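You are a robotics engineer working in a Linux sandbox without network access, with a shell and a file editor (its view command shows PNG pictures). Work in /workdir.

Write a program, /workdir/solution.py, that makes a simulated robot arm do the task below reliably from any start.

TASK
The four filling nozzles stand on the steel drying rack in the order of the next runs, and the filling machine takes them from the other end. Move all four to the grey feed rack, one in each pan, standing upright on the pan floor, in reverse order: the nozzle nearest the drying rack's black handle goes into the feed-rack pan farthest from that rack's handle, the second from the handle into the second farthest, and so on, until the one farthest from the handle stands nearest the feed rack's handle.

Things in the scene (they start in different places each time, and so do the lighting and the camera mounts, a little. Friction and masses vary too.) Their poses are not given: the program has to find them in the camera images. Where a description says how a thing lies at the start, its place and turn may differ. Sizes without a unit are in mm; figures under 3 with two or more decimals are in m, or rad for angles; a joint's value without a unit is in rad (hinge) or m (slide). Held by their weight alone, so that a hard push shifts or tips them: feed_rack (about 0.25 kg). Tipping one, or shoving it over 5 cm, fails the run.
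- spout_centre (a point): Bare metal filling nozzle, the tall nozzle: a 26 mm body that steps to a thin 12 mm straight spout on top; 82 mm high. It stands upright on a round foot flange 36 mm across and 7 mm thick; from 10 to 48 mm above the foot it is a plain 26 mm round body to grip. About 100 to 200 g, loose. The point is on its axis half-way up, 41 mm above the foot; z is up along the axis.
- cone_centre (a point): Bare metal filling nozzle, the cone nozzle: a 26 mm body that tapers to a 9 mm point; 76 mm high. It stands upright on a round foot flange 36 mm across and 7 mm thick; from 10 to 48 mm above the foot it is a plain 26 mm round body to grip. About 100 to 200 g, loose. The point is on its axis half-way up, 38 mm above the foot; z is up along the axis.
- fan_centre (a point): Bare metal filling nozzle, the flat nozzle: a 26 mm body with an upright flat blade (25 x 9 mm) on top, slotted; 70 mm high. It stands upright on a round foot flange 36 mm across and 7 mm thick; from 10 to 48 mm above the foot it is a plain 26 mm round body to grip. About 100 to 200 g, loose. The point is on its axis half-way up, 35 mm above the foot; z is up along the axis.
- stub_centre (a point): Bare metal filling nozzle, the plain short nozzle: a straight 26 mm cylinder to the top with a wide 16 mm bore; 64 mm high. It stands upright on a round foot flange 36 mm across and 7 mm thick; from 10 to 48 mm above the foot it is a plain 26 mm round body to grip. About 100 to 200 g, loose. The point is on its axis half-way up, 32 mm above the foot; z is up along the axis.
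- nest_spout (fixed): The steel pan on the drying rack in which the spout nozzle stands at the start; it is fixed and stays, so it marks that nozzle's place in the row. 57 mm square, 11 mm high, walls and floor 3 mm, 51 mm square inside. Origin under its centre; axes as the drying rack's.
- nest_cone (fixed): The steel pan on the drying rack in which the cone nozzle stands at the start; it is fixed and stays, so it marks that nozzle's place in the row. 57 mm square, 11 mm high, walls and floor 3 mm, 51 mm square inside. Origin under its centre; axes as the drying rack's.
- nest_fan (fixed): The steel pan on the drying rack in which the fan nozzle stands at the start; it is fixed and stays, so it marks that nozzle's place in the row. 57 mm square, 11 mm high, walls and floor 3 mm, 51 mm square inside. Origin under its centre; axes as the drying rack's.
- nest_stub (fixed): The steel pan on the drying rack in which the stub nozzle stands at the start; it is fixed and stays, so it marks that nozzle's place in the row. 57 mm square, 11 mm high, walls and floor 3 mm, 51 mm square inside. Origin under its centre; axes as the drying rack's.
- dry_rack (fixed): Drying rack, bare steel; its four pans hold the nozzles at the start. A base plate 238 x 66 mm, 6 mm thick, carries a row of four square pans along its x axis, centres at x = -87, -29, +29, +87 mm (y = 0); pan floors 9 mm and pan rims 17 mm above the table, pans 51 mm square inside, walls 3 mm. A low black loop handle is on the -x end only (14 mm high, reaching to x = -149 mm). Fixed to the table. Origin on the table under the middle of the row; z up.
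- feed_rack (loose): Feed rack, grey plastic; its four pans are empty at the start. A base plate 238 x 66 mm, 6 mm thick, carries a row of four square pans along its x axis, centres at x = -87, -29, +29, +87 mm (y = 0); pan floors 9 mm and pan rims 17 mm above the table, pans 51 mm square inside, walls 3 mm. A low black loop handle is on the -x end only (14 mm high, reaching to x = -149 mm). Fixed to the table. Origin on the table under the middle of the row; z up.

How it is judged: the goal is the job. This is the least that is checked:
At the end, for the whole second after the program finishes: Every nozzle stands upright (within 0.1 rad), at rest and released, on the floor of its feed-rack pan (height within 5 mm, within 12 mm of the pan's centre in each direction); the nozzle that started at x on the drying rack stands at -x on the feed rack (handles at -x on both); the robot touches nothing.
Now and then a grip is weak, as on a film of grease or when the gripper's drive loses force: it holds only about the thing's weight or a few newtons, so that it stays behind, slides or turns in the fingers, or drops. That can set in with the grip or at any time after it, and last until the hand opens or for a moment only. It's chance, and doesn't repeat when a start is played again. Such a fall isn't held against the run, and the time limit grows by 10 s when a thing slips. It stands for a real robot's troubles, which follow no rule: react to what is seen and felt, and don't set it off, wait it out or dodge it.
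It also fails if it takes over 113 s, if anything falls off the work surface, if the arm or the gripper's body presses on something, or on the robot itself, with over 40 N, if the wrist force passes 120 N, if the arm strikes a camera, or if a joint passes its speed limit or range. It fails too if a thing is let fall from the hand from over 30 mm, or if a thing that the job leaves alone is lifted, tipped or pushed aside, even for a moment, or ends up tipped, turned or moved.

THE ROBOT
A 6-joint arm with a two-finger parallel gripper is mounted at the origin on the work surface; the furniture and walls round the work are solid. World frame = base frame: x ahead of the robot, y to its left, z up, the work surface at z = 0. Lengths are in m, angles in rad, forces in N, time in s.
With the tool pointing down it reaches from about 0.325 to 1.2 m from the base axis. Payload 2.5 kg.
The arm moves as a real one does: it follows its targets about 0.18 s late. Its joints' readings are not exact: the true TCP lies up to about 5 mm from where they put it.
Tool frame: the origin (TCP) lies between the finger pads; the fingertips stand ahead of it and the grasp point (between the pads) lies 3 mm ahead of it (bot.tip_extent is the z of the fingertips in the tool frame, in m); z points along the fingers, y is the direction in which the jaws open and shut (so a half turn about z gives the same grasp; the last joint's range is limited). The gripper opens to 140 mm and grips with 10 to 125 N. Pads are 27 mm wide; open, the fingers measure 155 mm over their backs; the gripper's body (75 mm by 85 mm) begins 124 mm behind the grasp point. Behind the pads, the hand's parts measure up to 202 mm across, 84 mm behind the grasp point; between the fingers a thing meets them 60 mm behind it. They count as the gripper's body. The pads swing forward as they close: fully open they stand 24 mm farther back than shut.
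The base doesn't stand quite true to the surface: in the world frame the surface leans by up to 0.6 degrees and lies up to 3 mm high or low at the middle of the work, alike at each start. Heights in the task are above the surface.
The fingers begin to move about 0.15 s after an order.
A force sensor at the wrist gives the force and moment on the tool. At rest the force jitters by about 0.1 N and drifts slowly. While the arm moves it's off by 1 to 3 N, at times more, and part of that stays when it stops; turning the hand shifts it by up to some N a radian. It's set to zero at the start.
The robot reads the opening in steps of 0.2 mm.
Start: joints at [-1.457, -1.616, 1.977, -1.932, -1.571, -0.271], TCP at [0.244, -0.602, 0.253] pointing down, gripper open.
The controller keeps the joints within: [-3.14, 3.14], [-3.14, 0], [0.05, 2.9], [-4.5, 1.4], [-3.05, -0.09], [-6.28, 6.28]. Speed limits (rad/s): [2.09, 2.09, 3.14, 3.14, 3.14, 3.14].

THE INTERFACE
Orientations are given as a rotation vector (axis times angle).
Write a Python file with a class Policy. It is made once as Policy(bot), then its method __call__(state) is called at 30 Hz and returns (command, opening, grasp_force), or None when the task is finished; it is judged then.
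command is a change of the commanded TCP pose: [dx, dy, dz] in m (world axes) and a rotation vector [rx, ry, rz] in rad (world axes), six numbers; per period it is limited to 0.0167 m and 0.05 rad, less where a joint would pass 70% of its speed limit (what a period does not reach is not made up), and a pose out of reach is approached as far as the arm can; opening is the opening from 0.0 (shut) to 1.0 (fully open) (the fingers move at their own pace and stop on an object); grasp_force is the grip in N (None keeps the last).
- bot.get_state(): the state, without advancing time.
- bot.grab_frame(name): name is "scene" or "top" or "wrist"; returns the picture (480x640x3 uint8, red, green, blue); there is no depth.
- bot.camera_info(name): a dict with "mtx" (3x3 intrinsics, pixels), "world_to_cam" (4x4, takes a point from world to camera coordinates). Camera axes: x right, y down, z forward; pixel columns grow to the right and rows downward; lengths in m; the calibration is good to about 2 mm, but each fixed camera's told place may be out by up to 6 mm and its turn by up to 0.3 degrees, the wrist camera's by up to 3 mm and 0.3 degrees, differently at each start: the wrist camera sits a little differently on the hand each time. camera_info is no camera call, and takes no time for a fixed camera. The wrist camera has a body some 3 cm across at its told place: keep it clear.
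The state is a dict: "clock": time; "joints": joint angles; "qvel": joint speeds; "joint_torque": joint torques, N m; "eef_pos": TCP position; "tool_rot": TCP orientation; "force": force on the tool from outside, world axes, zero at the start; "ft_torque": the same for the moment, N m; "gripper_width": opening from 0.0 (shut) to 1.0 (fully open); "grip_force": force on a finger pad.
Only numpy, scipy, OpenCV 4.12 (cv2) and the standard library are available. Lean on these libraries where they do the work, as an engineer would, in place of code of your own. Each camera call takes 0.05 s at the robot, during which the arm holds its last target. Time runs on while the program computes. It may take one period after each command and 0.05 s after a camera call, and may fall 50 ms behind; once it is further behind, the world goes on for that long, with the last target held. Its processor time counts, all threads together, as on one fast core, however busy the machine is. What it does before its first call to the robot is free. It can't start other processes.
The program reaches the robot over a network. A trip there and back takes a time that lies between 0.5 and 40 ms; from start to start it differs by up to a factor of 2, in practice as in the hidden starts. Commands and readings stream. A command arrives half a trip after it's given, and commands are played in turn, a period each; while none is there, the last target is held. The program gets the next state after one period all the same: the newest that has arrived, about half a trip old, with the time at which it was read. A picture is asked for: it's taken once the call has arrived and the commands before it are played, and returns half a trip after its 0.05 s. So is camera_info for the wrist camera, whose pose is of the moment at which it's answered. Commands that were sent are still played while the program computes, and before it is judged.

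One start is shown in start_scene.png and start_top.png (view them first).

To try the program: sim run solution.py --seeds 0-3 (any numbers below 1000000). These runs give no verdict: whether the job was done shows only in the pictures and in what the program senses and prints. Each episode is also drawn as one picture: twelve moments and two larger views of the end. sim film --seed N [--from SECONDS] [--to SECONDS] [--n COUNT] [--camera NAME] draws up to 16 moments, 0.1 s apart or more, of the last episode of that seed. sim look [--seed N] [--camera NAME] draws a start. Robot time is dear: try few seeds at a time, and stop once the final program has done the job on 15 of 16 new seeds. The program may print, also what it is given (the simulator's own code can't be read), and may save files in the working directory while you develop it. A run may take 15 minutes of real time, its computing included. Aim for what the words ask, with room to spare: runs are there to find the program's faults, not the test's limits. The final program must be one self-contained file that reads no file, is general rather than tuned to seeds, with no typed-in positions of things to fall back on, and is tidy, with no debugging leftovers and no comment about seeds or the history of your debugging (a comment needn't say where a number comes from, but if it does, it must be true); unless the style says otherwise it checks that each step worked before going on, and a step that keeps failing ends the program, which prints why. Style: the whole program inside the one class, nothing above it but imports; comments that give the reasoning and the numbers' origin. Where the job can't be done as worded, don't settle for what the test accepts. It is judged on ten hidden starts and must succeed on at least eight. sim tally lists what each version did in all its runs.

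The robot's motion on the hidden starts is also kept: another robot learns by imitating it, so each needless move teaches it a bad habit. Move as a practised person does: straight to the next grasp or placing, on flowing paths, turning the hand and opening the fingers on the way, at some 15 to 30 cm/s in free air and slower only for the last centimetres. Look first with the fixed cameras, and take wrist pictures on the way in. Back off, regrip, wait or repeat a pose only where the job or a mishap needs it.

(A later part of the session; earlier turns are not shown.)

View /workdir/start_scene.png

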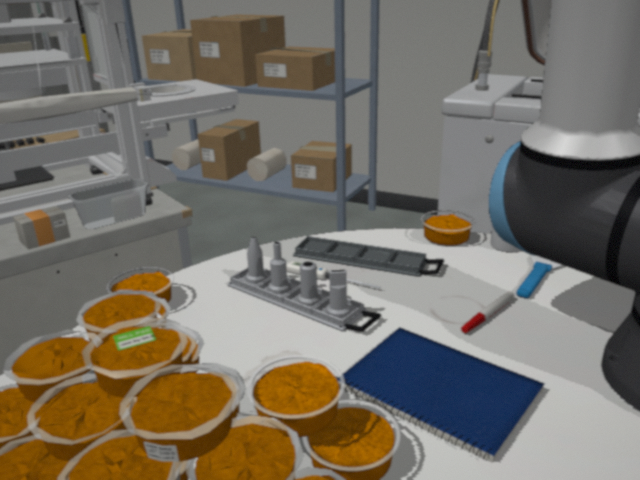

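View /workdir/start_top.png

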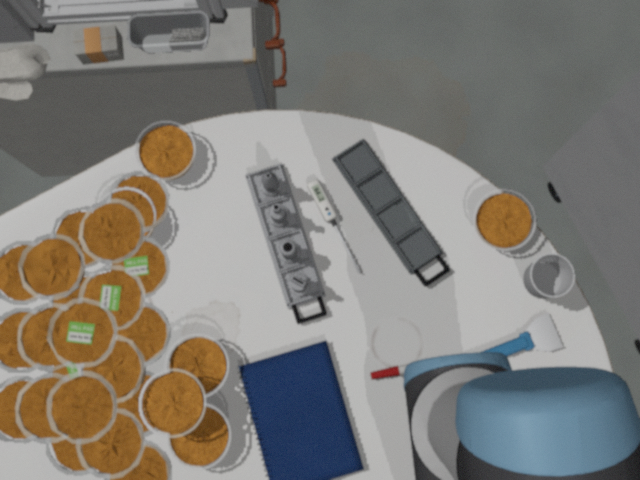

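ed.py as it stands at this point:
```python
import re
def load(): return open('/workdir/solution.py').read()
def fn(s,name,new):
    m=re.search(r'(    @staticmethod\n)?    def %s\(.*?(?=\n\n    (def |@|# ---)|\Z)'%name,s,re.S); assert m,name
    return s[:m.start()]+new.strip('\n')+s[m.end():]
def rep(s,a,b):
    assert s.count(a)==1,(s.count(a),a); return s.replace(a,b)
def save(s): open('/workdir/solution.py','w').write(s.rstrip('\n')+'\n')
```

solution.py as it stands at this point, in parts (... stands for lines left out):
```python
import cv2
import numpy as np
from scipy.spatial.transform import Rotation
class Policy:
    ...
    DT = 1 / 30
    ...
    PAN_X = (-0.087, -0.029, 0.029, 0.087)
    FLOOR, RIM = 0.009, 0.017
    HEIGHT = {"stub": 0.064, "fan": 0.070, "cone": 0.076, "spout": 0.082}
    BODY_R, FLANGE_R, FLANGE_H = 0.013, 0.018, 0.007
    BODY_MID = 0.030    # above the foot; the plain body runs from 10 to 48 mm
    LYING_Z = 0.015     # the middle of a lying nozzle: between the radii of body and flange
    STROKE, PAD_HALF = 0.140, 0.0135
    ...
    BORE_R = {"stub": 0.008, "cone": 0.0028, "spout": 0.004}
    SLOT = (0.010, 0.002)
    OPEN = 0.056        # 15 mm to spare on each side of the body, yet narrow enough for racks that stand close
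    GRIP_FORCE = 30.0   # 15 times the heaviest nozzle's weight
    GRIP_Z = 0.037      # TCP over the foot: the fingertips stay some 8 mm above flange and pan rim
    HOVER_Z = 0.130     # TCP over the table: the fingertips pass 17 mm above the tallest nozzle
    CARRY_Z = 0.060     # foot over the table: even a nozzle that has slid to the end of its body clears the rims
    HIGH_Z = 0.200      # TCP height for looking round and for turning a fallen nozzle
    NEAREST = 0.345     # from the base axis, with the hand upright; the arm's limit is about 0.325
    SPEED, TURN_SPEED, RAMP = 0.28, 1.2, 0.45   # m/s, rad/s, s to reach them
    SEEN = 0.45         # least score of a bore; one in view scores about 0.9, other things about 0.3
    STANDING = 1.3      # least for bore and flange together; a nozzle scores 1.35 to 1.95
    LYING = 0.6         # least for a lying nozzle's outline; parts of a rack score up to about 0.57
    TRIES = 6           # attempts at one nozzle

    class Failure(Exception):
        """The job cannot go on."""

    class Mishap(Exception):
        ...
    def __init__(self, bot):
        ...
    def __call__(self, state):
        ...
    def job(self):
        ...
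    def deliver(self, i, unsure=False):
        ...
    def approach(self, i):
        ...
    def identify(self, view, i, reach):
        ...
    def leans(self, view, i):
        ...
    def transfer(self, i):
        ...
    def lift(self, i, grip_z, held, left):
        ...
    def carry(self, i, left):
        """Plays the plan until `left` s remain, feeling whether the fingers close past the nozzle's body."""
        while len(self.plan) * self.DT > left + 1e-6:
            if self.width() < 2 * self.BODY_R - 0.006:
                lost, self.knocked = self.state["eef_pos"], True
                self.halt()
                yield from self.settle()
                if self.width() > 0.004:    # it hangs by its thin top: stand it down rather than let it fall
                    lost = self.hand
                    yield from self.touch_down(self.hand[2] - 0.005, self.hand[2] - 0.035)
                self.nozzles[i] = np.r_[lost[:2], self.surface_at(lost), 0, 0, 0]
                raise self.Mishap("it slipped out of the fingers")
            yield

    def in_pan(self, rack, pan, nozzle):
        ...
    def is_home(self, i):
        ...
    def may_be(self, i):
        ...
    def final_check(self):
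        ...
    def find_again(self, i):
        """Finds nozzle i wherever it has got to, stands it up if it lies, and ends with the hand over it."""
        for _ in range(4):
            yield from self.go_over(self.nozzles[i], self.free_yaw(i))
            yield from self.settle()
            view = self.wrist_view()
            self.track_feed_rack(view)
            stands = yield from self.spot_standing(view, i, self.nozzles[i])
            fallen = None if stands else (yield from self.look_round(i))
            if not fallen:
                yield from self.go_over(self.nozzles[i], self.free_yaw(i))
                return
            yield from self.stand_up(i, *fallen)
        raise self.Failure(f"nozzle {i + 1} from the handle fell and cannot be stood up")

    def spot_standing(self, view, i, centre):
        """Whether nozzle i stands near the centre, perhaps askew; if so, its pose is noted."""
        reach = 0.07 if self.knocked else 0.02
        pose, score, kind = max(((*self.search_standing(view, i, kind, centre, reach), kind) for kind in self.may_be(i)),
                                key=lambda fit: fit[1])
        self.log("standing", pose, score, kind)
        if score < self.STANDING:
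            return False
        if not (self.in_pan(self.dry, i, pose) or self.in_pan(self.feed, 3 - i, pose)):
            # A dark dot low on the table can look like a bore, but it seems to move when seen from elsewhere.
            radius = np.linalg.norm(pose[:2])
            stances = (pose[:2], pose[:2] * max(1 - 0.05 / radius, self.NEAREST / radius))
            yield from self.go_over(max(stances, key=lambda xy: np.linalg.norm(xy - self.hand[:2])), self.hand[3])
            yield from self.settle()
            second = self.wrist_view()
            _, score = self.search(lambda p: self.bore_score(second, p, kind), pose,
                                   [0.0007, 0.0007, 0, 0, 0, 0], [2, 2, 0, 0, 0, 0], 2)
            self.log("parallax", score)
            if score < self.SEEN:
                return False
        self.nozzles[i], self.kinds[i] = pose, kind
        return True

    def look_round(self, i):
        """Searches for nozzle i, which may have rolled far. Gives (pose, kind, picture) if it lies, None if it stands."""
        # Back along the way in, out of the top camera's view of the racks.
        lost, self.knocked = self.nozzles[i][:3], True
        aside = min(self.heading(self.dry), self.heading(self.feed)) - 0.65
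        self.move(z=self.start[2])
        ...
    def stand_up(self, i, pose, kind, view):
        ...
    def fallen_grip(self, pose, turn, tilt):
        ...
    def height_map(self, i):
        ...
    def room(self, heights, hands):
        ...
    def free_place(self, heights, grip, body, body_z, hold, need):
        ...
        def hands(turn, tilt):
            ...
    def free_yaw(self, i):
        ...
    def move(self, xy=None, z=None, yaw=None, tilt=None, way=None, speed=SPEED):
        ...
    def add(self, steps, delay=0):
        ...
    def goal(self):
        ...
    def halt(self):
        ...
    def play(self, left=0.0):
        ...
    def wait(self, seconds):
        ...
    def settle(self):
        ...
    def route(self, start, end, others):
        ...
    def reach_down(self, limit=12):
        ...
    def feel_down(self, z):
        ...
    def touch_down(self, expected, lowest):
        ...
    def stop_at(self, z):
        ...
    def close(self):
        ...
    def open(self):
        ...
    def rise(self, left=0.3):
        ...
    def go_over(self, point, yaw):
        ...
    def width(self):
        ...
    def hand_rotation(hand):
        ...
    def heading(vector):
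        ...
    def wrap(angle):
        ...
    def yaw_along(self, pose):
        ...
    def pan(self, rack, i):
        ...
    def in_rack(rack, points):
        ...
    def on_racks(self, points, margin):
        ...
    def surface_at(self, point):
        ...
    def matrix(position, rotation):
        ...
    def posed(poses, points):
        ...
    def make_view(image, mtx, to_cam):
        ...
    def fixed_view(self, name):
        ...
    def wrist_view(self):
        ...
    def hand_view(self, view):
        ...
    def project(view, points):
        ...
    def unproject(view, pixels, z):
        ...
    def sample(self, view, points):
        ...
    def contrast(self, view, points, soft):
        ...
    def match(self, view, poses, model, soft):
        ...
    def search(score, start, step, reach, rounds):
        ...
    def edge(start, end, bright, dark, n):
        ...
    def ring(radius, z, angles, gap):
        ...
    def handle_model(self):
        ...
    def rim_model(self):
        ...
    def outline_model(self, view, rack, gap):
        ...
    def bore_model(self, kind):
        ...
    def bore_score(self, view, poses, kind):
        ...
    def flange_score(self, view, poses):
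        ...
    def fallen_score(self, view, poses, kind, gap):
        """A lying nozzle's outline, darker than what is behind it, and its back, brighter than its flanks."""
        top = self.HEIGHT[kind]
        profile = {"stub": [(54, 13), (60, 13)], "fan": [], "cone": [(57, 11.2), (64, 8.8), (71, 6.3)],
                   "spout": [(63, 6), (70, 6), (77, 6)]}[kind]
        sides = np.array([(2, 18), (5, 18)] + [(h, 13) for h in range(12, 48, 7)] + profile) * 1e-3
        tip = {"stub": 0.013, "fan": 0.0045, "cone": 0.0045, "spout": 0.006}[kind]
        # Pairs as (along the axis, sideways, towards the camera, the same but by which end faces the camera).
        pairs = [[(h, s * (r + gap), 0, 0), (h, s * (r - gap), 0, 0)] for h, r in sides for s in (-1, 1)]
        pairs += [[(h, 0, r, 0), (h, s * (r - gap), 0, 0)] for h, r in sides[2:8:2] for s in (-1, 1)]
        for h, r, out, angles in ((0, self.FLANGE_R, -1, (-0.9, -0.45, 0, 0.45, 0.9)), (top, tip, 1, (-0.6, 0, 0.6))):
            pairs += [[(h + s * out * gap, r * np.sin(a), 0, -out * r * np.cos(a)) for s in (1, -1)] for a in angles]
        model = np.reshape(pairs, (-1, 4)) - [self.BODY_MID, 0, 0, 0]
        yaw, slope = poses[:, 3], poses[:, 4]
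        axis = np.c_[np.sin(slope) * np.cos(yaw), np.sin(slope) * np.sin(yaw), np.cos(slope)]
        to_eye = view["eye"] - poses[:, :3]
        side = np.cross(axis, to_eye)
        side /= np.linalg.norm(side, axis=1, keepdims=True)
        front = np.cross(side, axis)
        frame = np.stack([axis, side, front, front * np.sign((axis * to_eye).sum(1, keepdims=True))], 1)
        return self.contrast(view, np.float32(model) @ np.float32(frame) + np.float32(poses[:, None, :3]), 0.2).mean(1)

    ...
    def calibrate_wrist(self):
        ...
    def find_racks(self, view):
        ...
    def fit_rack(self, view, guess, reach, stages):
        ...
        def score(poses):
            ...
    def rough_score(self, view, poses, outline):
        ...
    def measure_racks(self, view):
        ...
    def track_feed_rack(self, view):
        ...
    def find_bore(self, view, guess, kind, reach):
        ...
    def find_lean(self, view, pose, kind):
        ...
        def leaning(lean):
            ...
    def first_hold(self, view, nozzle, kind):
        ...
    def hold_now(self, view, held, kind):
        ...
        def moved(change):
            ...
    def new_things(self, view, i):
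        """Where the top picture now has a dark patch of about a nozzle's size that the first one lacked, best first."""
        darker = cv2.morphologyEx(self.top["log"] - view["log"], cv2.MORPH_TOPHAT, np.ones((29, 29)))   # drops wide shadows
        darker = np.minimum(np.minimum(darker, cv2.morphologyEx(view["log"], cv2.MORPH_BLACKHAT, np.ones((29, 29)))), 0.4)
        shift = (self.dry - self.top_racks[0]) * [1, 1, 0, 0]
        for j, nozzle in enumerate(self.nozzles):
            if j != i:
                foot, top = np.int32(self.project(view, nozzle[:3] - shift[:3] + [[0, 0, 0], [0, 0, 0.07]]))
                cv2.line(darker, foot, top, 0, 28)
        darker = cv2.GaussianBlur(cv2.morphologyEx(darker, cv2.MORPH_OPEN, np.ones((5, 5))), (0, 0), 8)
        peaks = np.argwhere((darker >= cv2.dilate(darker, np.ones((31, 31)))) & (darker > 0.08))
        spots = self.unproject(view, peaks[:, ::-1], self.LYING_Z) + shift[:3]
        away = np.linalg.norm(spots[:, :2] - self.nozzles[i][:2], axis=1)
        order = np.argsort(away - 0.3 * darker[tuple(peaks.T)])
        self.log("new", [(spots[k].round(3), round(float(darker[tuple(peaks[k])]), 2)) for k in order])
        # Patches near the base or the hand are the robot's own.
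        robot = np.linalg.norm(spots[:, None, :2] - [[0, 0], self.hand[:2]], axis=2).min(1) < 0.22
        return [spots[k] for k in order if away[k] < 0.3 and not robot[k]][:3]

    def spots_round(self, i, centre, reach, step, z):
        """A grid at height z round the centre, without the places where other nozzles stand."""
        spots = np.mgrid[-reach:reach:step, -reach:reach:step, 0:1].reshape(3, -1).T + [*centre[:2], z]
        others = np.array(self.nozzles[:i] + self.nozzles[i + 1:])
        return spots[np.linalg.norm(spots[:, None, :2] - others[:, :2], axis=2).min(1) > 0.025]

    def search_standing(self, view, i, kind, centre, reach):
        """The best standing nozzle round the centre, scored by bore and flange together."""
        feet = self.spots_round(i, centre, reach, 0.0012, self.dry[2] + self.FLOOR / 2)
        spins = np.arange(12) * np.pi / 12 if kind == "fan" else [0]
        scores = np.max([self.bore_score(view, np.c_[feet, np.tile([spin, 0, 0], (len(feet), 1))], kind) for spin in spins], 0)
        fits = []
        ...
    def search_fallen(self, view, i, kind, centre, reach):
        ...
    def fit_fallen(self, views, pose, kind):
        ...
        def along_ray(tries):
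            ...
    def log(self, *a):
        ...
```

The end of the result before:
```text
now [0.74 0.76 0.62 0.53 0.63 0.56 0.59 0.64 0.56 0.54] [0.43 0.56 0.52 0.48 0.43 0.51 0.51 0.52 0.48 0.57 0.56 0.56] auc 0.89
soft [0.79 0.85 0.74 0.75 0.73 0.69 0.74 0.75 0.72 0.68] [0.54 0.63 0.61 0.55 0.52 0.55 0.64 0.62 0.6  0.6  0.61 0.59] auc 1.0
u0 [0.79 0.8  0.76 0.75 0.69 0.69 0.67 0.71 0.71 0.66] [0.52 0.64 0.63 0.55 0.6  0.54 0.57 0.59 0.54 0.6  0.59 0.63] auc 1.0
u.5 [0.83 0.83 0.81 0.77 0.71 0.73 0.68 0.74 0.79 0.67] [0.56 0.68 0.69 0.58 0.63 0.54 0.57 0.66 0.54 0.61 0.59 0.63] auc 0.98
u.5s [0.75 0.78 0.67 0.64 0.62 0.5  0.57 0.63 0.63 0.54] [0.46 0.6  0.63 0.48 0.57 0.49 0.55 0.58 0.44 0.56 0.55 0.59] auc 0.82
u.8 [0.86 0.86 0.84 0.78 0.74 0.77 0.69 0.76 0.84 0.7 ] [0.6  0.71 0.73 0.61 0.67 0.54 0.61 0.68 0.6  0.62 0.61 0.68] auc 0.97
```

```bash
cd /workdir; cat > e7.py <<'E'
from ed import *
s=load()
s=rep(s,"np.float32(poses[:, None, :3]), 0.2).mean(1)","np.float32(poses[:, None, :3]), 0.1).mean(1)")
s=rep(s,"    LYING = 0.6         # least for a lying nozzle's outline; parts of a rack score up to about 0.57","    LYING = 0.66        # least for a lying nozzle's outline; it scores from about 0.68, other things up to 0.64")
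s=rep(s,"    STANDING = 1.3      # least for bore and flange together; a nozzle scores 1.35 to 1.95\n","")
s=fn(s,'spot_standing','''
    def spot_standing(self, view, i, centre):
        """Whether nozzle i stands near the centre, perhaps askew; if so, its pose is noted."""
        fits = [fit for kind in self.may_be(i) for fit in self.search_standing(view, i, kind, centre)]
        if not fits:
            return False
        _, pose, kind = max(fits, key=lambda fit: fit[0])
        self.log("standing", fits)
        if not (self.in_pan(self.dry, i, pose) or self.in_pan(self.feed, 3 - i, pose)):
            # A dark dot low on the table can look like a bore, but it seems to move when seen from elsewhere.
            radius = np.linalg.norm(pose[:2])
            stances = (pose[:2], pose[:2] * max(1 - 0.05 / radius, self.NEAREST / radius))
            yield from self.go_over(max(stances, key=lambda xy: np.linalg.norm(xy - self.hand[:2])), self.hand[3])
            yield from self.settle()
            second = self.wrist_view()
            score, pose, kind = max(
                ((*self.search(lambda p: self.bore_score(second, p, k), guess, [0.0007, 0.0007, 0, 0, 0, 0],
                               [2, 2, 0, 0, 0, 0], 2)[::-1], k) for _, guess, k in fits), key=lambda fit: fit[0])
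            self.log("parallax", score)
            if score < self.SEEN:
                return False
        self.nozzles[i], self.kinds[i] = pose, kind
        return True
''')
s=fn(s,'search_standing','''
    def search_standing(self, view, i, kind, centre):
        """Whatever looks like a standing nozzle round the centre, as (score of bore and flange, pose, kind)."""
        top = self.HEIGHT[kind]
        feet = self.spots_round(i, centre, 0.07 if self.knocked else 0.02, 0.0012, self.dry[2] + self.FLOOR / 2)
        spins = np.arange(12) * np.pi / 12 if kind == "fan" else [0]
        scores = np.max([self.bore_score(view, np.c_[feet, np.tile([spin, 0, 0], (len(feet), 1))], kind)
                         for spin in spins], 0)
        fits = []
        for _ in range(6):
            foot = feet[scores.argmax()]
            scores[np.linalg.norm(feet - foot, axis=1) < 0.01] = -2
            z = self.surface_at(foot)
            xy = self.unproject(view, self.project(view, [foot + [0, 0, top]]), z + top)[0, :2]
            pose, bore = self.find_bore(view, np.r_[xy, z, 0, 0, 0], kind, 3)
            if bore > self.SEEN:
                pose, flange = self.find_lean(view, pose, kind)
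                fits.append((bore + flange, pose, kind))
        return fits
''')
s=rep(s,'''            yield from self.settle()
            view = self.wrist_view()
            self.track_feed_rack(view)
            stands''','''            yield from self.settle()
            if self.knocked:
                yield from self.wait(0.6)   # let it stop rocking or rolling
            view = self.wrist_view()
            self.track_feed_rack(view)
            stands''')
s=rep(s,'''        # Patches near the base or the hand are the robot's own.
        robot = np.linalg.norm(spots[:, None, :2] - [[0, 0], self.hand[:2]], axis=2).min(1) < 0.22''','''        # Patches near the base or the hand are the robot's own.
        robot = (np.linalg.norm(spots[:, None, :2] - [[0, 0], self.hand[:2]], axis=2) < [0.28, 0.2]).any(1)''')
save(s)
E
python3 e7.py; . ./mk.sh; F='[0-9] \(lean\|grip\|hold\|calib\|racks\|final\|identify\|track\|wide\|measure\) '; mk 3 22 4 29; sim run dev.py --seeds 9 | grep -v "$F" | cut -c1-250; mk 2 14 8 34; sim run dev.py --seeds 13 | grep -v "$F"| cut -c1-250;  mk 3 12 8 34; sim run dev.py --seeds 15-16 | grep -v "$F"| cut -c1-250
```

```text
seed 9: ran (48.18 s, 0.77 s of it while the program computed)
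  peaks (forces smoothed over 0.04 s; joint_speed as a share of its limit): {'wrist_N': 21.32, 'joint_speed': 0.37}
  printed:
    id 717430
    8.1 touch -0.001012260410529403 14.452344056550295
    13.28 touch 0.004897566251312602 5.617036263315563
    13.3 s, nozzle 4 from the handle: it slipped out of the fingers
    14.44 standing [(np.float64(1.3972186474245716), array([ 0.3986,  0.2299, -0.0033,  0.    ,  0.1557,  0.0761]), 'cone')]
    15.85 parallax -0.13397068
    18.38 new [(array([0.402, 0.223, 0.015]), 0.24), (array([0.311, 0.255, 0.015]), 0.15), (array([0.176, 0.126, 0.015]), 0.31), (array([0.228, 0.097, 0.015]), 0.14), (array([0.143, 0.042, 0.015]), 0.38), (array([0.108, 0.178, 0.015]), 0.11), (array(
    20.72 standing [(np.float64(0.8842804287591568), array([ 0.3988,  0.2293, -0.0033,  0.    ,  0.1876,  0.108 ]), 'cone'), (np.float64(0.8421636770937659), array([ 0.4808,  0.1797, -0.0033,  0.    , -0.1557, -0.1683]), 'cone')]
    21.86 parallax 0.71973455
    25.1 s, nozzle 4 from the handle: it is not seen between the fingers
    26.29 standing [(np.float64(1.8783597979545594), array([ 0.403 ,  0.223 , -0.0033,  0.    ,  0.    ,  0.018 ]), 'cone'), (np.float64(1.1760033447981044), array([ 0.4099,  0.2222,  0.0097,  0.    , -0.1544, -0.27  ]), 'cone')]
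    27.94 parallax 0.78825045
    34.04 touch 0.0008258465295034254 5.076903758554512
    40.02 touch 0.00037959206845337295 7.008932539287164
    45.8 touch 0.001683927382960887 15.24211484091504
    All four nozzles stand in the feed rack.
    /workdir/d/r_717430.pkl
seed 9 drawn, picture: /workdir/pics/film_37_9.png
1 run
seed 13: ran (74.79 s, 1.54 s of it while the program computed)
  peaks (forces smoothed over 0.04 s; joint_speed as a share of its limit): {'wrist_N': 28.46, 'joint_speed': 0.51}
  printed:
    id 231496
    7.88 touch -0.0014541753629438436 14.626155786562798
    11.81 touch -0.002440421232830302 -0.17706198780227744
    11.8 s, nozzle 4 from the handle: the grip gave way
    12.38 standing [(np.float64(1.7900215681927087), array([ 0.5956,  0.1584,  0.0039,  0.    , -0.0076,  0.0104]), 'stub')]
    15.78 touch 0.0027906839975683218 19.83633065837508
    21.02 touch 0.00014963386528946132 15.034696969782559
    25.6 s, nozzle 3 from the handle: it slipped out of the fingers
    30.18 new [(array([0.464, 0.166, 0.015]), 0.17), (array([0.359, 0.014, 0.015]), 0.09), (array([0.168, 0.215, 0.015]), 0.26), (array([0.156, 0.138, 0.015]), 0.29), (array([0.201, 0.096, 0.015]), 0.1), (array([0.14 , 0.043, 0.015]), 0.25), (array([
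    32.28 fallen [0.4644 0.1665 0.015 ] [0.4633 0.1818 0.0099 1.8123 1.6708] 0.6959375 fan
    32.28 room [-0.0607 -0.0459  0.021   0.021  -0.0303  0.0392 -0.0597  0.0266]
    35.03 two views [0.464  0.1825 0.0171 1.8379 1.856 ] 0.6050795
    38.11 free 0.0285537313601212 0.08090699
    38.11 place [0.525  0.025  0.0209 1.8233 0.    ] [ 0.525   0.025  -0.0051]
    41.44 touch 0.0008852383403222877 8.004290716564153
    47.19 new [(array([0.524, 0.015, 0.015]), 0.16), (array([ 0.468, -0.107,  0.015]), 0.14), (array([0.359, 0.014, 0.015]), 0.09), (array([ 0.444, -0.236,  0.015]), 0.36), (array([ 0.318, -0.12 ,  0.015]), 0.09), (array([ 0.384, -0.274,  0.015]), 0.
    48.86 fallen [0.5237 0.0148 0.015 ] [0.5236 0.0298 0.0099 1.7861 1.6708] 0.9515035 fan
    48.86 room [ 0.0309  0.0371  0.041   0.041  -0.0682  0.0392 -0.1142  0.0353]
    51.91 two views [0.5243 0.03   0.0128 1.7635 1.7523] 0.7830305
    55.0 free 0.014872521340419179 0.08090699
    55.0 place [ 0.5343  0.039   0.0369 -1.1831 -1.0023] [ 0.54    0.025  -0.0051]
    60.77 touch -0.0031581590311233407 6.323398711430285
    64.7 standing [(np.float64(1.354115090184441), array([ 0.5387,  0.0251, -0.0051, -1.4184, -0.0076,  0.018 ]), 'fan')]
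    65.87 parallax 0.69875956
    69.87 moved [-0.0015 -0.0037  0.2063] 0.857609
    71.33 moved [-0.0025 -0.0069  0.1841] 0.8842147
    71.3 s, nozzle 3 from the handle: it has moved in the fingers
    72.41 touch 0.00086063261807557 4.34517530148497
    All four nozzles stand in the feed rack.
    /workdir/d/r_231496.pkl
seed 13 drawn, picture: /workdir/pics/film_38_13.png
1 run
seed 15: ran (41.01 s, 0.73 s of it while the program computed)
  peaks (forces smoothed over 0.04 s; joint_speed as a share of its limit): {'wrist_N': 52.64, 'joint_speed': 0.41}
  printed:
    id 832197
    8.85 touch -0.0022171039026255765 12.72310367638517
    13.6 s, nozzle 4 from the handle: it slipped out of the fingers
    15.71 standing [(np.float64(1.794107798099518), array([ 0.551 ,  0.2726, -0.0082,  0.    ,  0.    ,  0.018 ]), 'cone'), (np.float64(1.1138973794681901), array([ 0.5434,  0.2255, -0.0082,  0.    ,  0.1247, -0.2637]), 'cone')]
    16.84 parallax 0.6819954
    23.64 touch 0.0017989544070314278 4.514797388532235
    29.69 touch -0.001005757958628055 14.686122542427743
    35.54 touch 0.0005222456967926559 11.471018186524725
    38.49 standing [(np.float64(1.7945298802757264), array([0.5896, 0.1539, 0.0008, 0.6858, 0.    , 0.0104]), 'fan')]
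    All four nozzles stand in the feed rack.
    /workdir/d/r_832197.pkl
seed 16: ran (92.06 s, 1.93 s of it while the program computed)
  peaks (forces smoothed over 0.04 s; joint_speed as a share of its limit): {'wrist_N': 30.82, 'joint_speed': 0.54}
  printed:
    id 498383
    8.15 touch -0.0015266107250237401 12.246122448672416
    12.8 s, nozzle 4 from the handle: it slipped out of the fingers
    17.43 new [(array([0.492, 0.272, 0.015]), 0.1), (array([0.141, 0.15 , 0.015]), 0.28), (array([0.185, 0.105, 0.015]), 0.12), (array([ 0.373, -0.06 ,  0.015]), 0.09), (array([ 0.257, -0.046,  0.015]), 0.19), (array([0.13 , 0.054, 0.015]), 0.28), (a
    19.73 fallen [0.4923 0.2725 0.015 ] [0.48   0.2644 0.0104 3.5156 1.6708] 0.99597496 spout
    19.73 room [-0.0799 -0.0236 -0.014  -0.014  -0.0081  0.0019 -0.0089 -0.0277]
    23.62 two views [0.4797 0.2649 0.0113 3.511  1.682 ] 0.98354554
    28.25 free 0.02395854910872887 0.07795349
    28.25 place [0.5807 0.0993 0.0275 3.3109 0.3   ] [ 0.585   0.1    -0.0046]
    29.1 s, nozzle 4 from the handle: it slipped out of the fingers
    36.07 new [(array([0.492, 0.272, 0.015]), 0.11), (array([0.141, 0.15 , 0.015]), 0.28), (array([0.185, 0.105, 0.015]), 0.12), (array([ 0.373, -0.059,  0.015]), 0.09), (array([0.13 , 0.054, 0.015]), 0.28), (array([ 0.257, -0.046,  0.015]), 0.19), (
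    38.37 fallen [0.4923 0.2725 0.015 ] [0.48   0.264  0.0104 3.5272 1.6708] 0.99518204 spout
    38.37 room [-0.0819 -0.0236 -0.014  -0.014  -0.0081 -0.0081  0.0092 -0.0277]
    40.22 two views [0.4801 0.2638 0.0104 3.5097 1.6708] 0.8034818
    44.61 free -0.024236339686983396 0.07795349
    44.61 place [ 0.5934  0.0967  0.0252 -0.3771  0.55  ] [ 0.585   0.1    -0.0046]
    48.58 touch -0.005987218802250144 5.083373594094802
    54.14 new [(array([0.601, 0.093, 0.015]), 0.13), (array([ 0.464, -0.183,  0.015]), 0.34), (array([ 0.373, -0.059,  0.015]), 0.09), (array([ 0.465, -0.232,  0.015]), 0.35), (array([ 0.33 , -0.158,  0.015]), 0.34), (array([ 0.41 , -0.208,  0.015]),
    56.02 fallen [0.601  0.0927 0.015 ] [0.5881 0.0976 0.0104 2.7578 1.6708] 0.9976474 spout
    56.02 room [ 0.0058  0.0253  0.041   0.041   0.0218  0.0368 -0.0427  0.0162]
    59.76 two views [0.5855 0.099  0.0104 2.7603 1.7949] 0.7283876
    62.93 free 0.030148748095745952 0.07795349
    62.93 place [ 0.3881  0.3767  0.0367  2.5742 -1.0449] [ 0.375   0.385  -0.0046]
    67.07 touch -0.0006395422896016204 12.563959787631093
    71.37 standing [(np.float64(1.579309420967102), array([ 0.3757,  0.3841, -0.0046,  0.    ,  0.    ,  0.0117]), 'spout')]
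    72.46 parallax 0.84434855
    78.56 touch 3.676696990939643e-05 9.68681242553471
    84.11 touch -0.00023177638935734102 15.4045425309339
    89.54 touch 0.001241689459727774 14.805079654805969
    All four nozzles stand in the feed rack.
    /workdir/d/r_498383.pkl
seed 15 drawn, picture: /workdir/pics/film_40_15.png
seed 16 drawn, picture: /workdir/pics/film_40_16.png
2 run
```

```bash
cd /workdir; cat > t14.py <<'E'
import pickle,numpy as np,cv2,sys
from solution import Policy
np.set_printoptions(precision=3,suppress=True,linewidth=220)
P=Policy(None)
D=pickle.load(open('d/r_832197.pkl','rb')); S=D['s']; F=np.array([np.linalg.norm(s['force']) for s in S])
k=F.argmax()
for s in S[k-6:k+6]: print(round(s['clock'],2),s['eef_pos']*1e3,s['cmd'][2]*1e3,s['force'],round(s['gripper_width']*140,1))
P.dry,P.feed=D['dry'],D['feed']
for j in range(len(D['v'])-4,len(D['v'])):
    V=D['v'][j]; v=P.make_view(V['im'],V['K'],V['T']); print(j,V['st']['clock'],V['st']['eef_pos'],[ (round(float(P.find_bore(v,n,k,4)[1]),2),P.project(v,n[:3]+[0,0,P.HEIGHT[k]]).round()) for n,k in zip(D['noz'],D['kinds'])])
S=[s for s in pickle.load(open('d/r_529070.pkl','rb'))['s'] if s['clock']<16]
t=np.array([s['clock'] for s in S]); p=np.array([s['eef_pos'] for s in S]); ok=np.diff(t)>0; v=np.linalg.norm(np.diff(p,axis=0),axis=1)[ok]/np.diff(t)[ok]
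im=np.full((400,1600,3),255,np.uint8)
for y,x,c in ((v,t[1:][ok],(255,0,0)),(p[:,2],t,(0,0,255)),(np.array([s['gripper_width'] for s in S])*.14,t,(0,150,0))): cv2.polylines(im,[np.int32(np.c_[x*100,390-y*1000])],False,c,1,cv2.LINE_AA)
for g in range(4): cv2.line(im,(0,390-g*100),(1600,390-g*100),(200,200,200))
V=D['v'][-3]['im'][...,::-1]; cv2.imwrite('m.png',np.vstack([im,np.pad(V,((0,0),(0,960),(0,0)))]))
E
python3 t14.py
```

View /workdir/m.png

```text
19.94 [551.083 271.881  33.895] 29.541436166909374 [-0.986  0.182  0.693] 56.0
19.98 [551.073 271.878  33.129] 29.248341605009823 [-0.581 -0.05   0.672] 56.0
20.01 [551.07  271.876  32.403] 29.04286215295503 [-0.63  -0.607  0.654] 56.0
20.04 [551.239 271.972  31.921] 33.920774047473664 [-9.539 -1.532 23.288] 56.0
20.07 [551.417 272.118  31.688] 33.920774047473664 [-17.657  -3.316  38.727] 56.0
20.11 [551.546 272.215  31.517] 33.920774047473664 [-24.082  -5.023  51.045] 56.0
20.14 [551.618 272.272  31.548] 33.920774047473664 [-25.919  -5.975  52.391] 56.0
20.18 [551.436 272.195  31.878] 33.920774047473664 [-16.93   -5.052  29.601] 56.0
20.21 [551.216 272.036  32.223] 33.920774047473664 [-6.412 -2.907  8.281] 56.0
20.24 [551.116 271.941  32.529] 33.920774047473664 [-0.326 -0.146  0.222] 56.0
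20.27 [551.139 271.924  32.884] 33.920774047473664 [-0.319  0.229  0.233] 56.0
20.31 [551.147 271.917  33.191] 33.920774047473664 [-0.167  0.37   0.257] 56.0
26 36.2583 [0.481 0.104 0.072] [(0.34, array([245.,  19.], dtype=float32)), (0.95, array([255., 187.], dtype=float32)), (0.8, array([266., 311.], dtype=float32)), (0.18, array([266., 441.], dtype=float32))]
27 36.6417 [0.481 0.104 0.117] [(0.88, array([262.,  43.], dtype=float32)), (0.94, array([270., 175.], dtype=float32)), (0.82, array([277., 277.], dtype=float32)), (0.88, array([277., 382.], dtype=float32))]
28 38.4917 [0.588 0.149 0.122] [(0.81, array([271., 266.], dtype=float32)), (0.92, array([278., 378.], dtype=float32)), (0.07, array([283., 444.], dtype=float32)), (0.0, array([284., 535.], dtype=float32))]
29 39.6417 [0.485 0.106 0.122] [(0.57, array([266.,  62.], dtype=float32)), (0.66, array([274., 189.], dtype=float32)), (0.67, array([280., 285.], dtype=float32)), (0.72, array([281., 386.], dtype=float32))]
```

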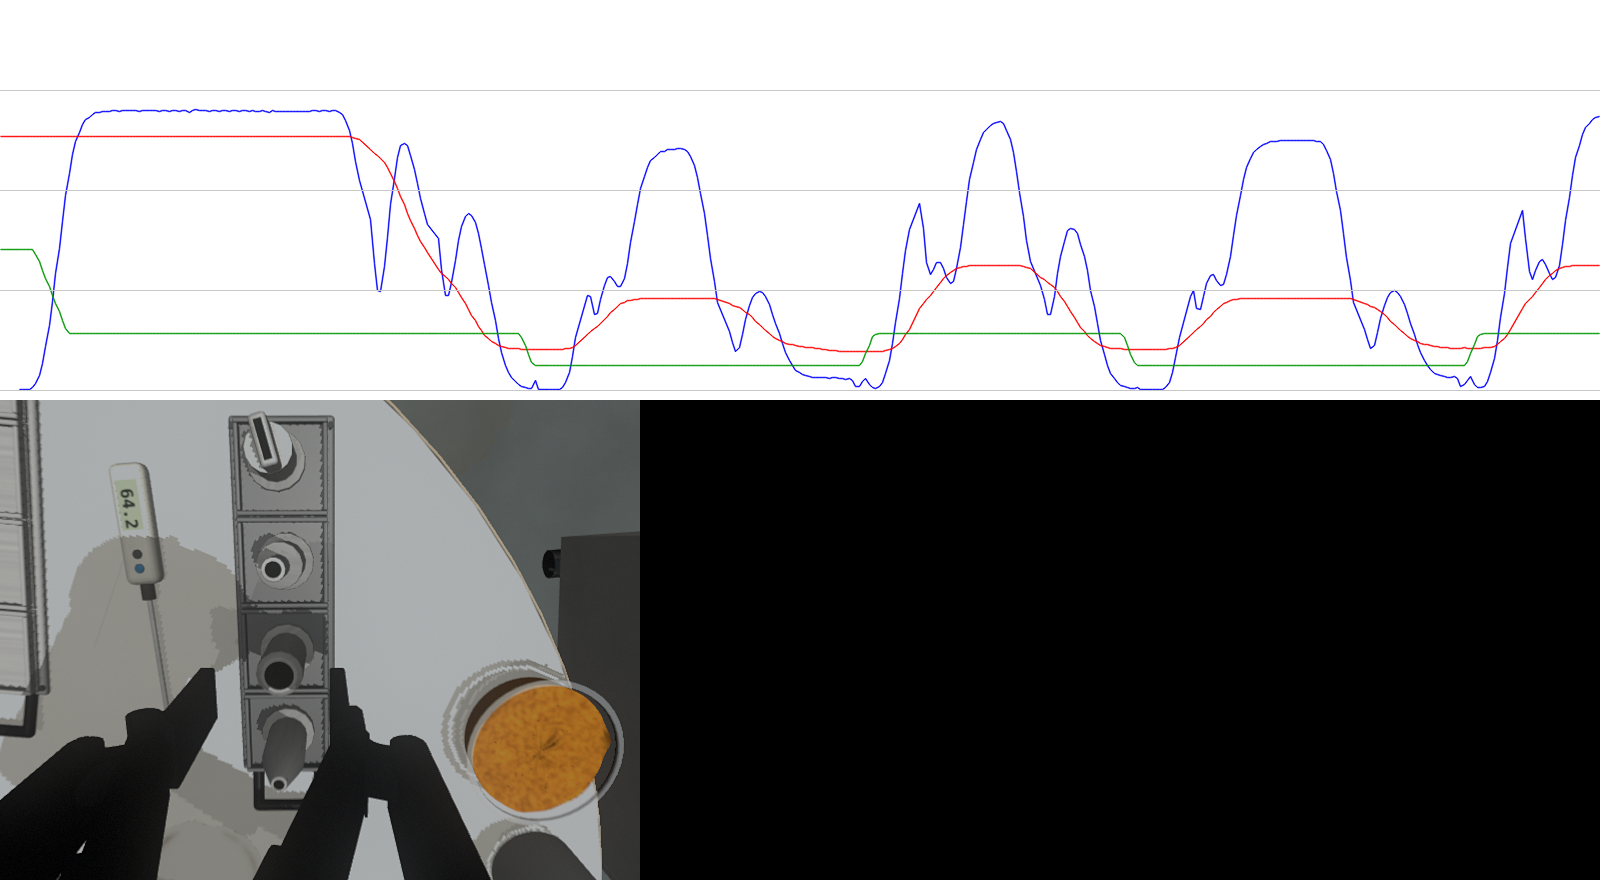

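```bash
cd /workdir; cat > t15.py <<'E'
import pickle,numpy as np,cv2,sys
from solution import Policy
np.set_printoptions(precision=1,suppress=True,linewidth=220)
P=Policy(None)
D=pickle.load(open('d/r_832197.pkl','rb'))
mk=lambda V:P.make_view(V['im'],V['K'],V['T'])
P.log=lambda *a: print(a[0],[np.array(x)*1e3 for x in a[1:]])
P.dry,P.feed=P.find_racks(mk(D['v'][1])); P.measure_racks(mk(D['v'][2]))
for j in (27,29):
    v=mk(D['v'][j]); r,s=P.fit_rack(v,D['feed'],7,[(.002,.003),(.001,.002)]); print(j,(r-D['feed'])*1e3,s)
    for i,k in enumerate(D['kinds']):
        p,s=P.find_bore(v,np.r_[P.pan(r,3-i),0,0,0],k,10); print('  ',k,round(s,2),P.in_rack(r,p)*1e3,P.in_rack(D['feed'],D['noz'][i])*1e3)
for f in ('r_832197',):
  for j in (3,4,5,6,7,8):
    v=mk(D['v'][j]); 
    for r in (P.dry,P.feed):
        q,s=P.fit_rack(v,r,4.5,[(.002,.003),(.001,.002)]); print(j,q*1e3,round(s,2),end=' | ')
    print()
E
python3 t15.py
```

```text
racks [array([850., 590., 270., 170., 160.])]
measure [array([ 0. , -2.5,  0. ,  0. ]), array([487.9, 313.2,  -7.1, 314.1]), np.float64(375.38649640769205), array([508.7, 118.7,  -9.2, 418.5]), np.float64(524.6821399843726)]
27 [ 0.  -0.1  4.   3.6] 1.2495412953295026
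   fan 0.83 [92.7  2.5] [91.   3.3]
   spout 0.94 [32.1 -1.9] [28.8 -0.3]
   stub 0.83 [-27.1  -1.4] [-29.6  -0.2]
   cone 0.88 [-86.5  -0.7] [-87.5  -0.3]
29 [-0.9 -0.5  3.3  1.3] 0.9837913520148865
   fan 0.53 [92.9  2.8] [91.   3.3]
   spout 0.64 [32.  -1.8] [28.8 -0.3]
   stub 0.65 [-27.   -1.4] [-29.6  -0.2]
   cone 0.72 [-86.2  -1.1] [-87.5  -0.3]
3 [487.7 312.3  -7.5 310.9] 1.01 | 3 [508.  115.7  -7.3 407.7] 0.76 | 
4 [488.5 312.7  -4.4 306.1] 0.81 | 4 [508.6 115.   -5.3 415.5] 0.45 | 
5 [488.6 312.9  -2.  310.9] 0.8 | 5 [507.5 122.3  -8.2 413.8] 0.24 | 
6 [488.2 313.3  -3.9 300.4] 0.34 | 6 [509.2 115.9  -2.7 403.1] 0.43 | 
7 [488.1 314.5  -4.1 309.9] 0.12 | 7 [508.7 115.9  -1.7 403.1] 0.46 | 
8 [488.2 314.   -4.5 308.5] 0.5 | 8 [508.6 116.   -4.1 409.3] 0.5 |
```

```bash
cd /workdir; cat > t16.py <<'E'
import pickle,numpy as np,cv2,sys,glob
from solution import Policy,Rotation
from scipy.interpolate import CubicSpline
np.set_printoptions(precision=1,suppress=True,linewidth=220)
P=Policy(None)
mk=lambda V:P.make_view(V['im'],V['K'],V['T'])
for f in sorted(glob.glob('d/r_*')):
    D=pickle.load(open(f,'rb'))
    if 'tr' not in D: continue
    S=D['s']; t=np.array([s['clock'] for s in S]); p=np.array([s['eef_pos'] for s in S])
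    r=D['dry']; st=[(.002,.004),(.001,.003),(.0005,.001)]
    ref,sc=P.fit_rack(mk(D['v'][4]),r,4.5,st)
    out=f'{f[4:10]} static z {ref[2]*1e3:.1f} ({sc:.2f}) '
    for j in (2,3,5):
        V=D['v'][j]; ta=V['st']['clock']; k=np.searchsorted(t,ta)-1; vel=(V['st']['eef_pos']-p[k])/(ta-t[k]); q,s=P.fit_rack(mk(V),ref,4.5,st)
        out+=f'| gap {1e3*(ta-t[k]):.0f} v {vel*1e2} err {(q-ref)[:3]*1e3} {s:.2f} '
    print(out)
D=pickle.load(open('d/r_832197.pkl','rb')); cv2.imwrite('m.png',np.hstack([cv2.resize(D['v'][j]['im'][:300,200:500,::-1],None,fx=2,fy=2) for j in (2,27,29)]))
E
python3 t16.py
```

View /workdir/m.png

```text
051958 static z -3.7 (0.75) | gap 67 v [ 3.1 15.6 -8.1] err [-1.  -1.2 -0.3] 0.96 | gap 67 v [ -0.   -0.1 -15.4] err [-0.6 -0.5 -1.3] 1.03 | gap 67 v [-0.  -0.   8.9] err [-0.4  0.  -1.6] 0.76 
145135 static z -3.9 (0.79) | gap 83 v [ 3.  15.6 -8.1] err [-0.6 -0.   0.4] 0.65 | gap 83 v [  0.    0.  -15.3] err [-0.6 -0.8 -2.8] 1.03 | gap 75 v [-0.1 -0.   7.2] err [0.  0.  0.1] 0.79 
231496 static z -5.1 (0.75) | gap 67 v [ 4.2 15.2 -8.1] err [-0.2 -1.9  0.1] 0.83 | gap 67 v [ -0.1  -0.1 -15.4] err [-0.4 -0.8 -0.9] 0.94 | gap 67 v [-0.  -0.   8.9] err [0. 0. 0.] 0.76 
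348863 static z -5.5 (0.84) | gap 67 v [ 3.8 15.3 -8.1] err [-1.  -0.9  1.4] 0.95 | gap 67 v [ -0.   -0.1 -15.3] err [-0.5 -0.4  0.5] 1.13 | gap 75 v [ 0.  -0.   9.1] err [0.  0.4 0.7] 0.84 
425753 static z -2.0 (0.73) | gap 83 v [ 2.3 15.8 -8.1] err [-0.3  0.4 -3. ] 0.63 | gap 83 v [  0.2   0.  -15.4] err [-0.4 -0.7 -3.3] 0.87 | gap 83 v [-0.1 -0.   7.2] err [-0.3  0.   1.5] 0.71 
498383 static z -5.3 (0.82) | gap 67 v [ 3.5 15.6 -8.1] err [-0.9 -1.5  1.1] 1.01 | gap 75 v [  0.    0.  -15.3] err [-0.5 -0.6  0.3] 1.10 | gap 67 v [-0.  -0.   8.9] err [0.  0.  1.8] 0.85 
529070 static z -5.1 (0.57) | gap 83 v [ 2.7 15.8 -8.1] err [0.  0.1 0.6] 0.60 | gap 75 v [  0.   -0.2 -15.4] err [ 0.1 -0.3  0.5] 0.64 | gap 83 v [-0.  -0.   8.9] err [0.3 0.3 1.4] 0.59 
595694 static z -5.4 (0.75) | gap 67 v [ 2.9 15.5 -8.1] err [-0.7 -1.5  1.6] 0.80 | gap 67 v [ -0.   -0.  -15.3] err [-0.2 -0.8  1.7] 0.94 | gap 67 v [ 0.3  0.  15.2] err [-0.3 -0.3 -0.3] 0.79 
597832 static z -4.5 (0.79) | gap 75 v [ 3.9 15.5 -7.8] err [-1.  -1.5 -1.4] 0.88 | gap 75 v [ -0.   -0.1 -15.4] err [-0.6 -0.6 -1.5] 1.08 | gap 75 v [ 0.4 -0.1 16. ] err [-0.3 -0.3 -0.9] 0.85 
607265 static z -5.3 (0.74) | gap 67 v [ 3.1 15.6 -8.1] err [-0.5 -0.8  1.1] 0.98 | gap 67 v [ -0.   -0.1 -15.3] err [ 0.  -0.1  0.3] 1.01 | gap 67 v [0.  0.  8.8] err [0.4 0.3 0.5] 0.77 
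607852 static z -4.4 (0.85) | gap 67 v [ 2.8 15.7 -8.2] err [-0.7 -1.4  0.3] 0.76 | gap 67 v [  0.1  -0.1 -15.2] err [-0.5 -0.5 -0.4] 1.00 | gap 58 v [ 0.3  0.1 15.5] err [-0.3 -0.3 -1.4] 0.81 
643525 static z -5.1 (0.77) | gap 67 v [ 3.7 15.4 -8.1] err [-1.4 -0.8 -1.1] 0.83 | gap 67 v [ -0.1   0.  -15.3] err [-0.5 -0.1 -0.5] 1.00 | gap 67 v [ 0.4 -0.1 16.3] err [0.  0.  0.7] 0.81 
685529 static z -5.0 (0.82) | gap 67 v [ 4.4 15.1 -8.1] err [ 0.  -0.3  0. ] 0.92 | gap 67 v [ -0.1  -0.1 -15.3] err [-0.1 -0.6 -0.7] 1.04 | gap 75 v [ 0.  -0.   9.1] err [0.  0.  1.5] 0.83 
717430 static z -5.6 (0.83) | gap 67 v [ 4.4 15.1 -8.1] err [ 0.4 -0.3  1.8] 0.92 | gap 67 v [ -0.1  -0.1 -15.2] err [ 0.1 -0.6  0. ] 1.04 | gap 75 v [ 0.  -0.   9.1] err [0.5 0.  2. ] 0.83 
832197 static z -4.6 (0.81) | gap 83 v [ 2.8 15.8 -8.1] err [-0.4  0.3 -1.7] 0.42 | gap 83 v [ -0.   -0.1 -15.1] err [-0.7 -0.4 -3.2] 1.01 | gap 83 v [-0.  -0.   8.9] err [0.  0.  2.6] 0.81 
900338 static z -3.4 (0.77) | gap 83 v [ 3.  15.6 -8.1] err [-0.4  0.  -0.9] 0.64 | gap 83 v [  0.    0.  -15.3] err [-0.3 -0.8 -3. ] 1.05 | gap 75 v [ 0.1 -0.  11.3] err [0.  0.  0.4] 0.80 
909562 static z -5.1 (0.74) | gap 67 v [ 4.2 15.2 -8.1] err [-0.2 -1.9  0.1] 0.83 | gap 67 v [ -0.1  -0.1 -15.4] err [-0.4 -0.8 -0.8] 0.94 | gap 67 v [-0.  -0.   8.9] err [0. 0. 0.] 0.75 
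953914 static z -4.6 (0.83) | gap 67 v [ 3.9 15.2 -8.1] err [-1.4 -1.5 -1.5] 0.93 | gap 67 v [ -0.1  -0.1 -14.9] err [-0.5 -0.8 -1. ] 1.11 | gap 67 v [-0.   0.   9.4] err [0.  0.  0.4] 0.87
```

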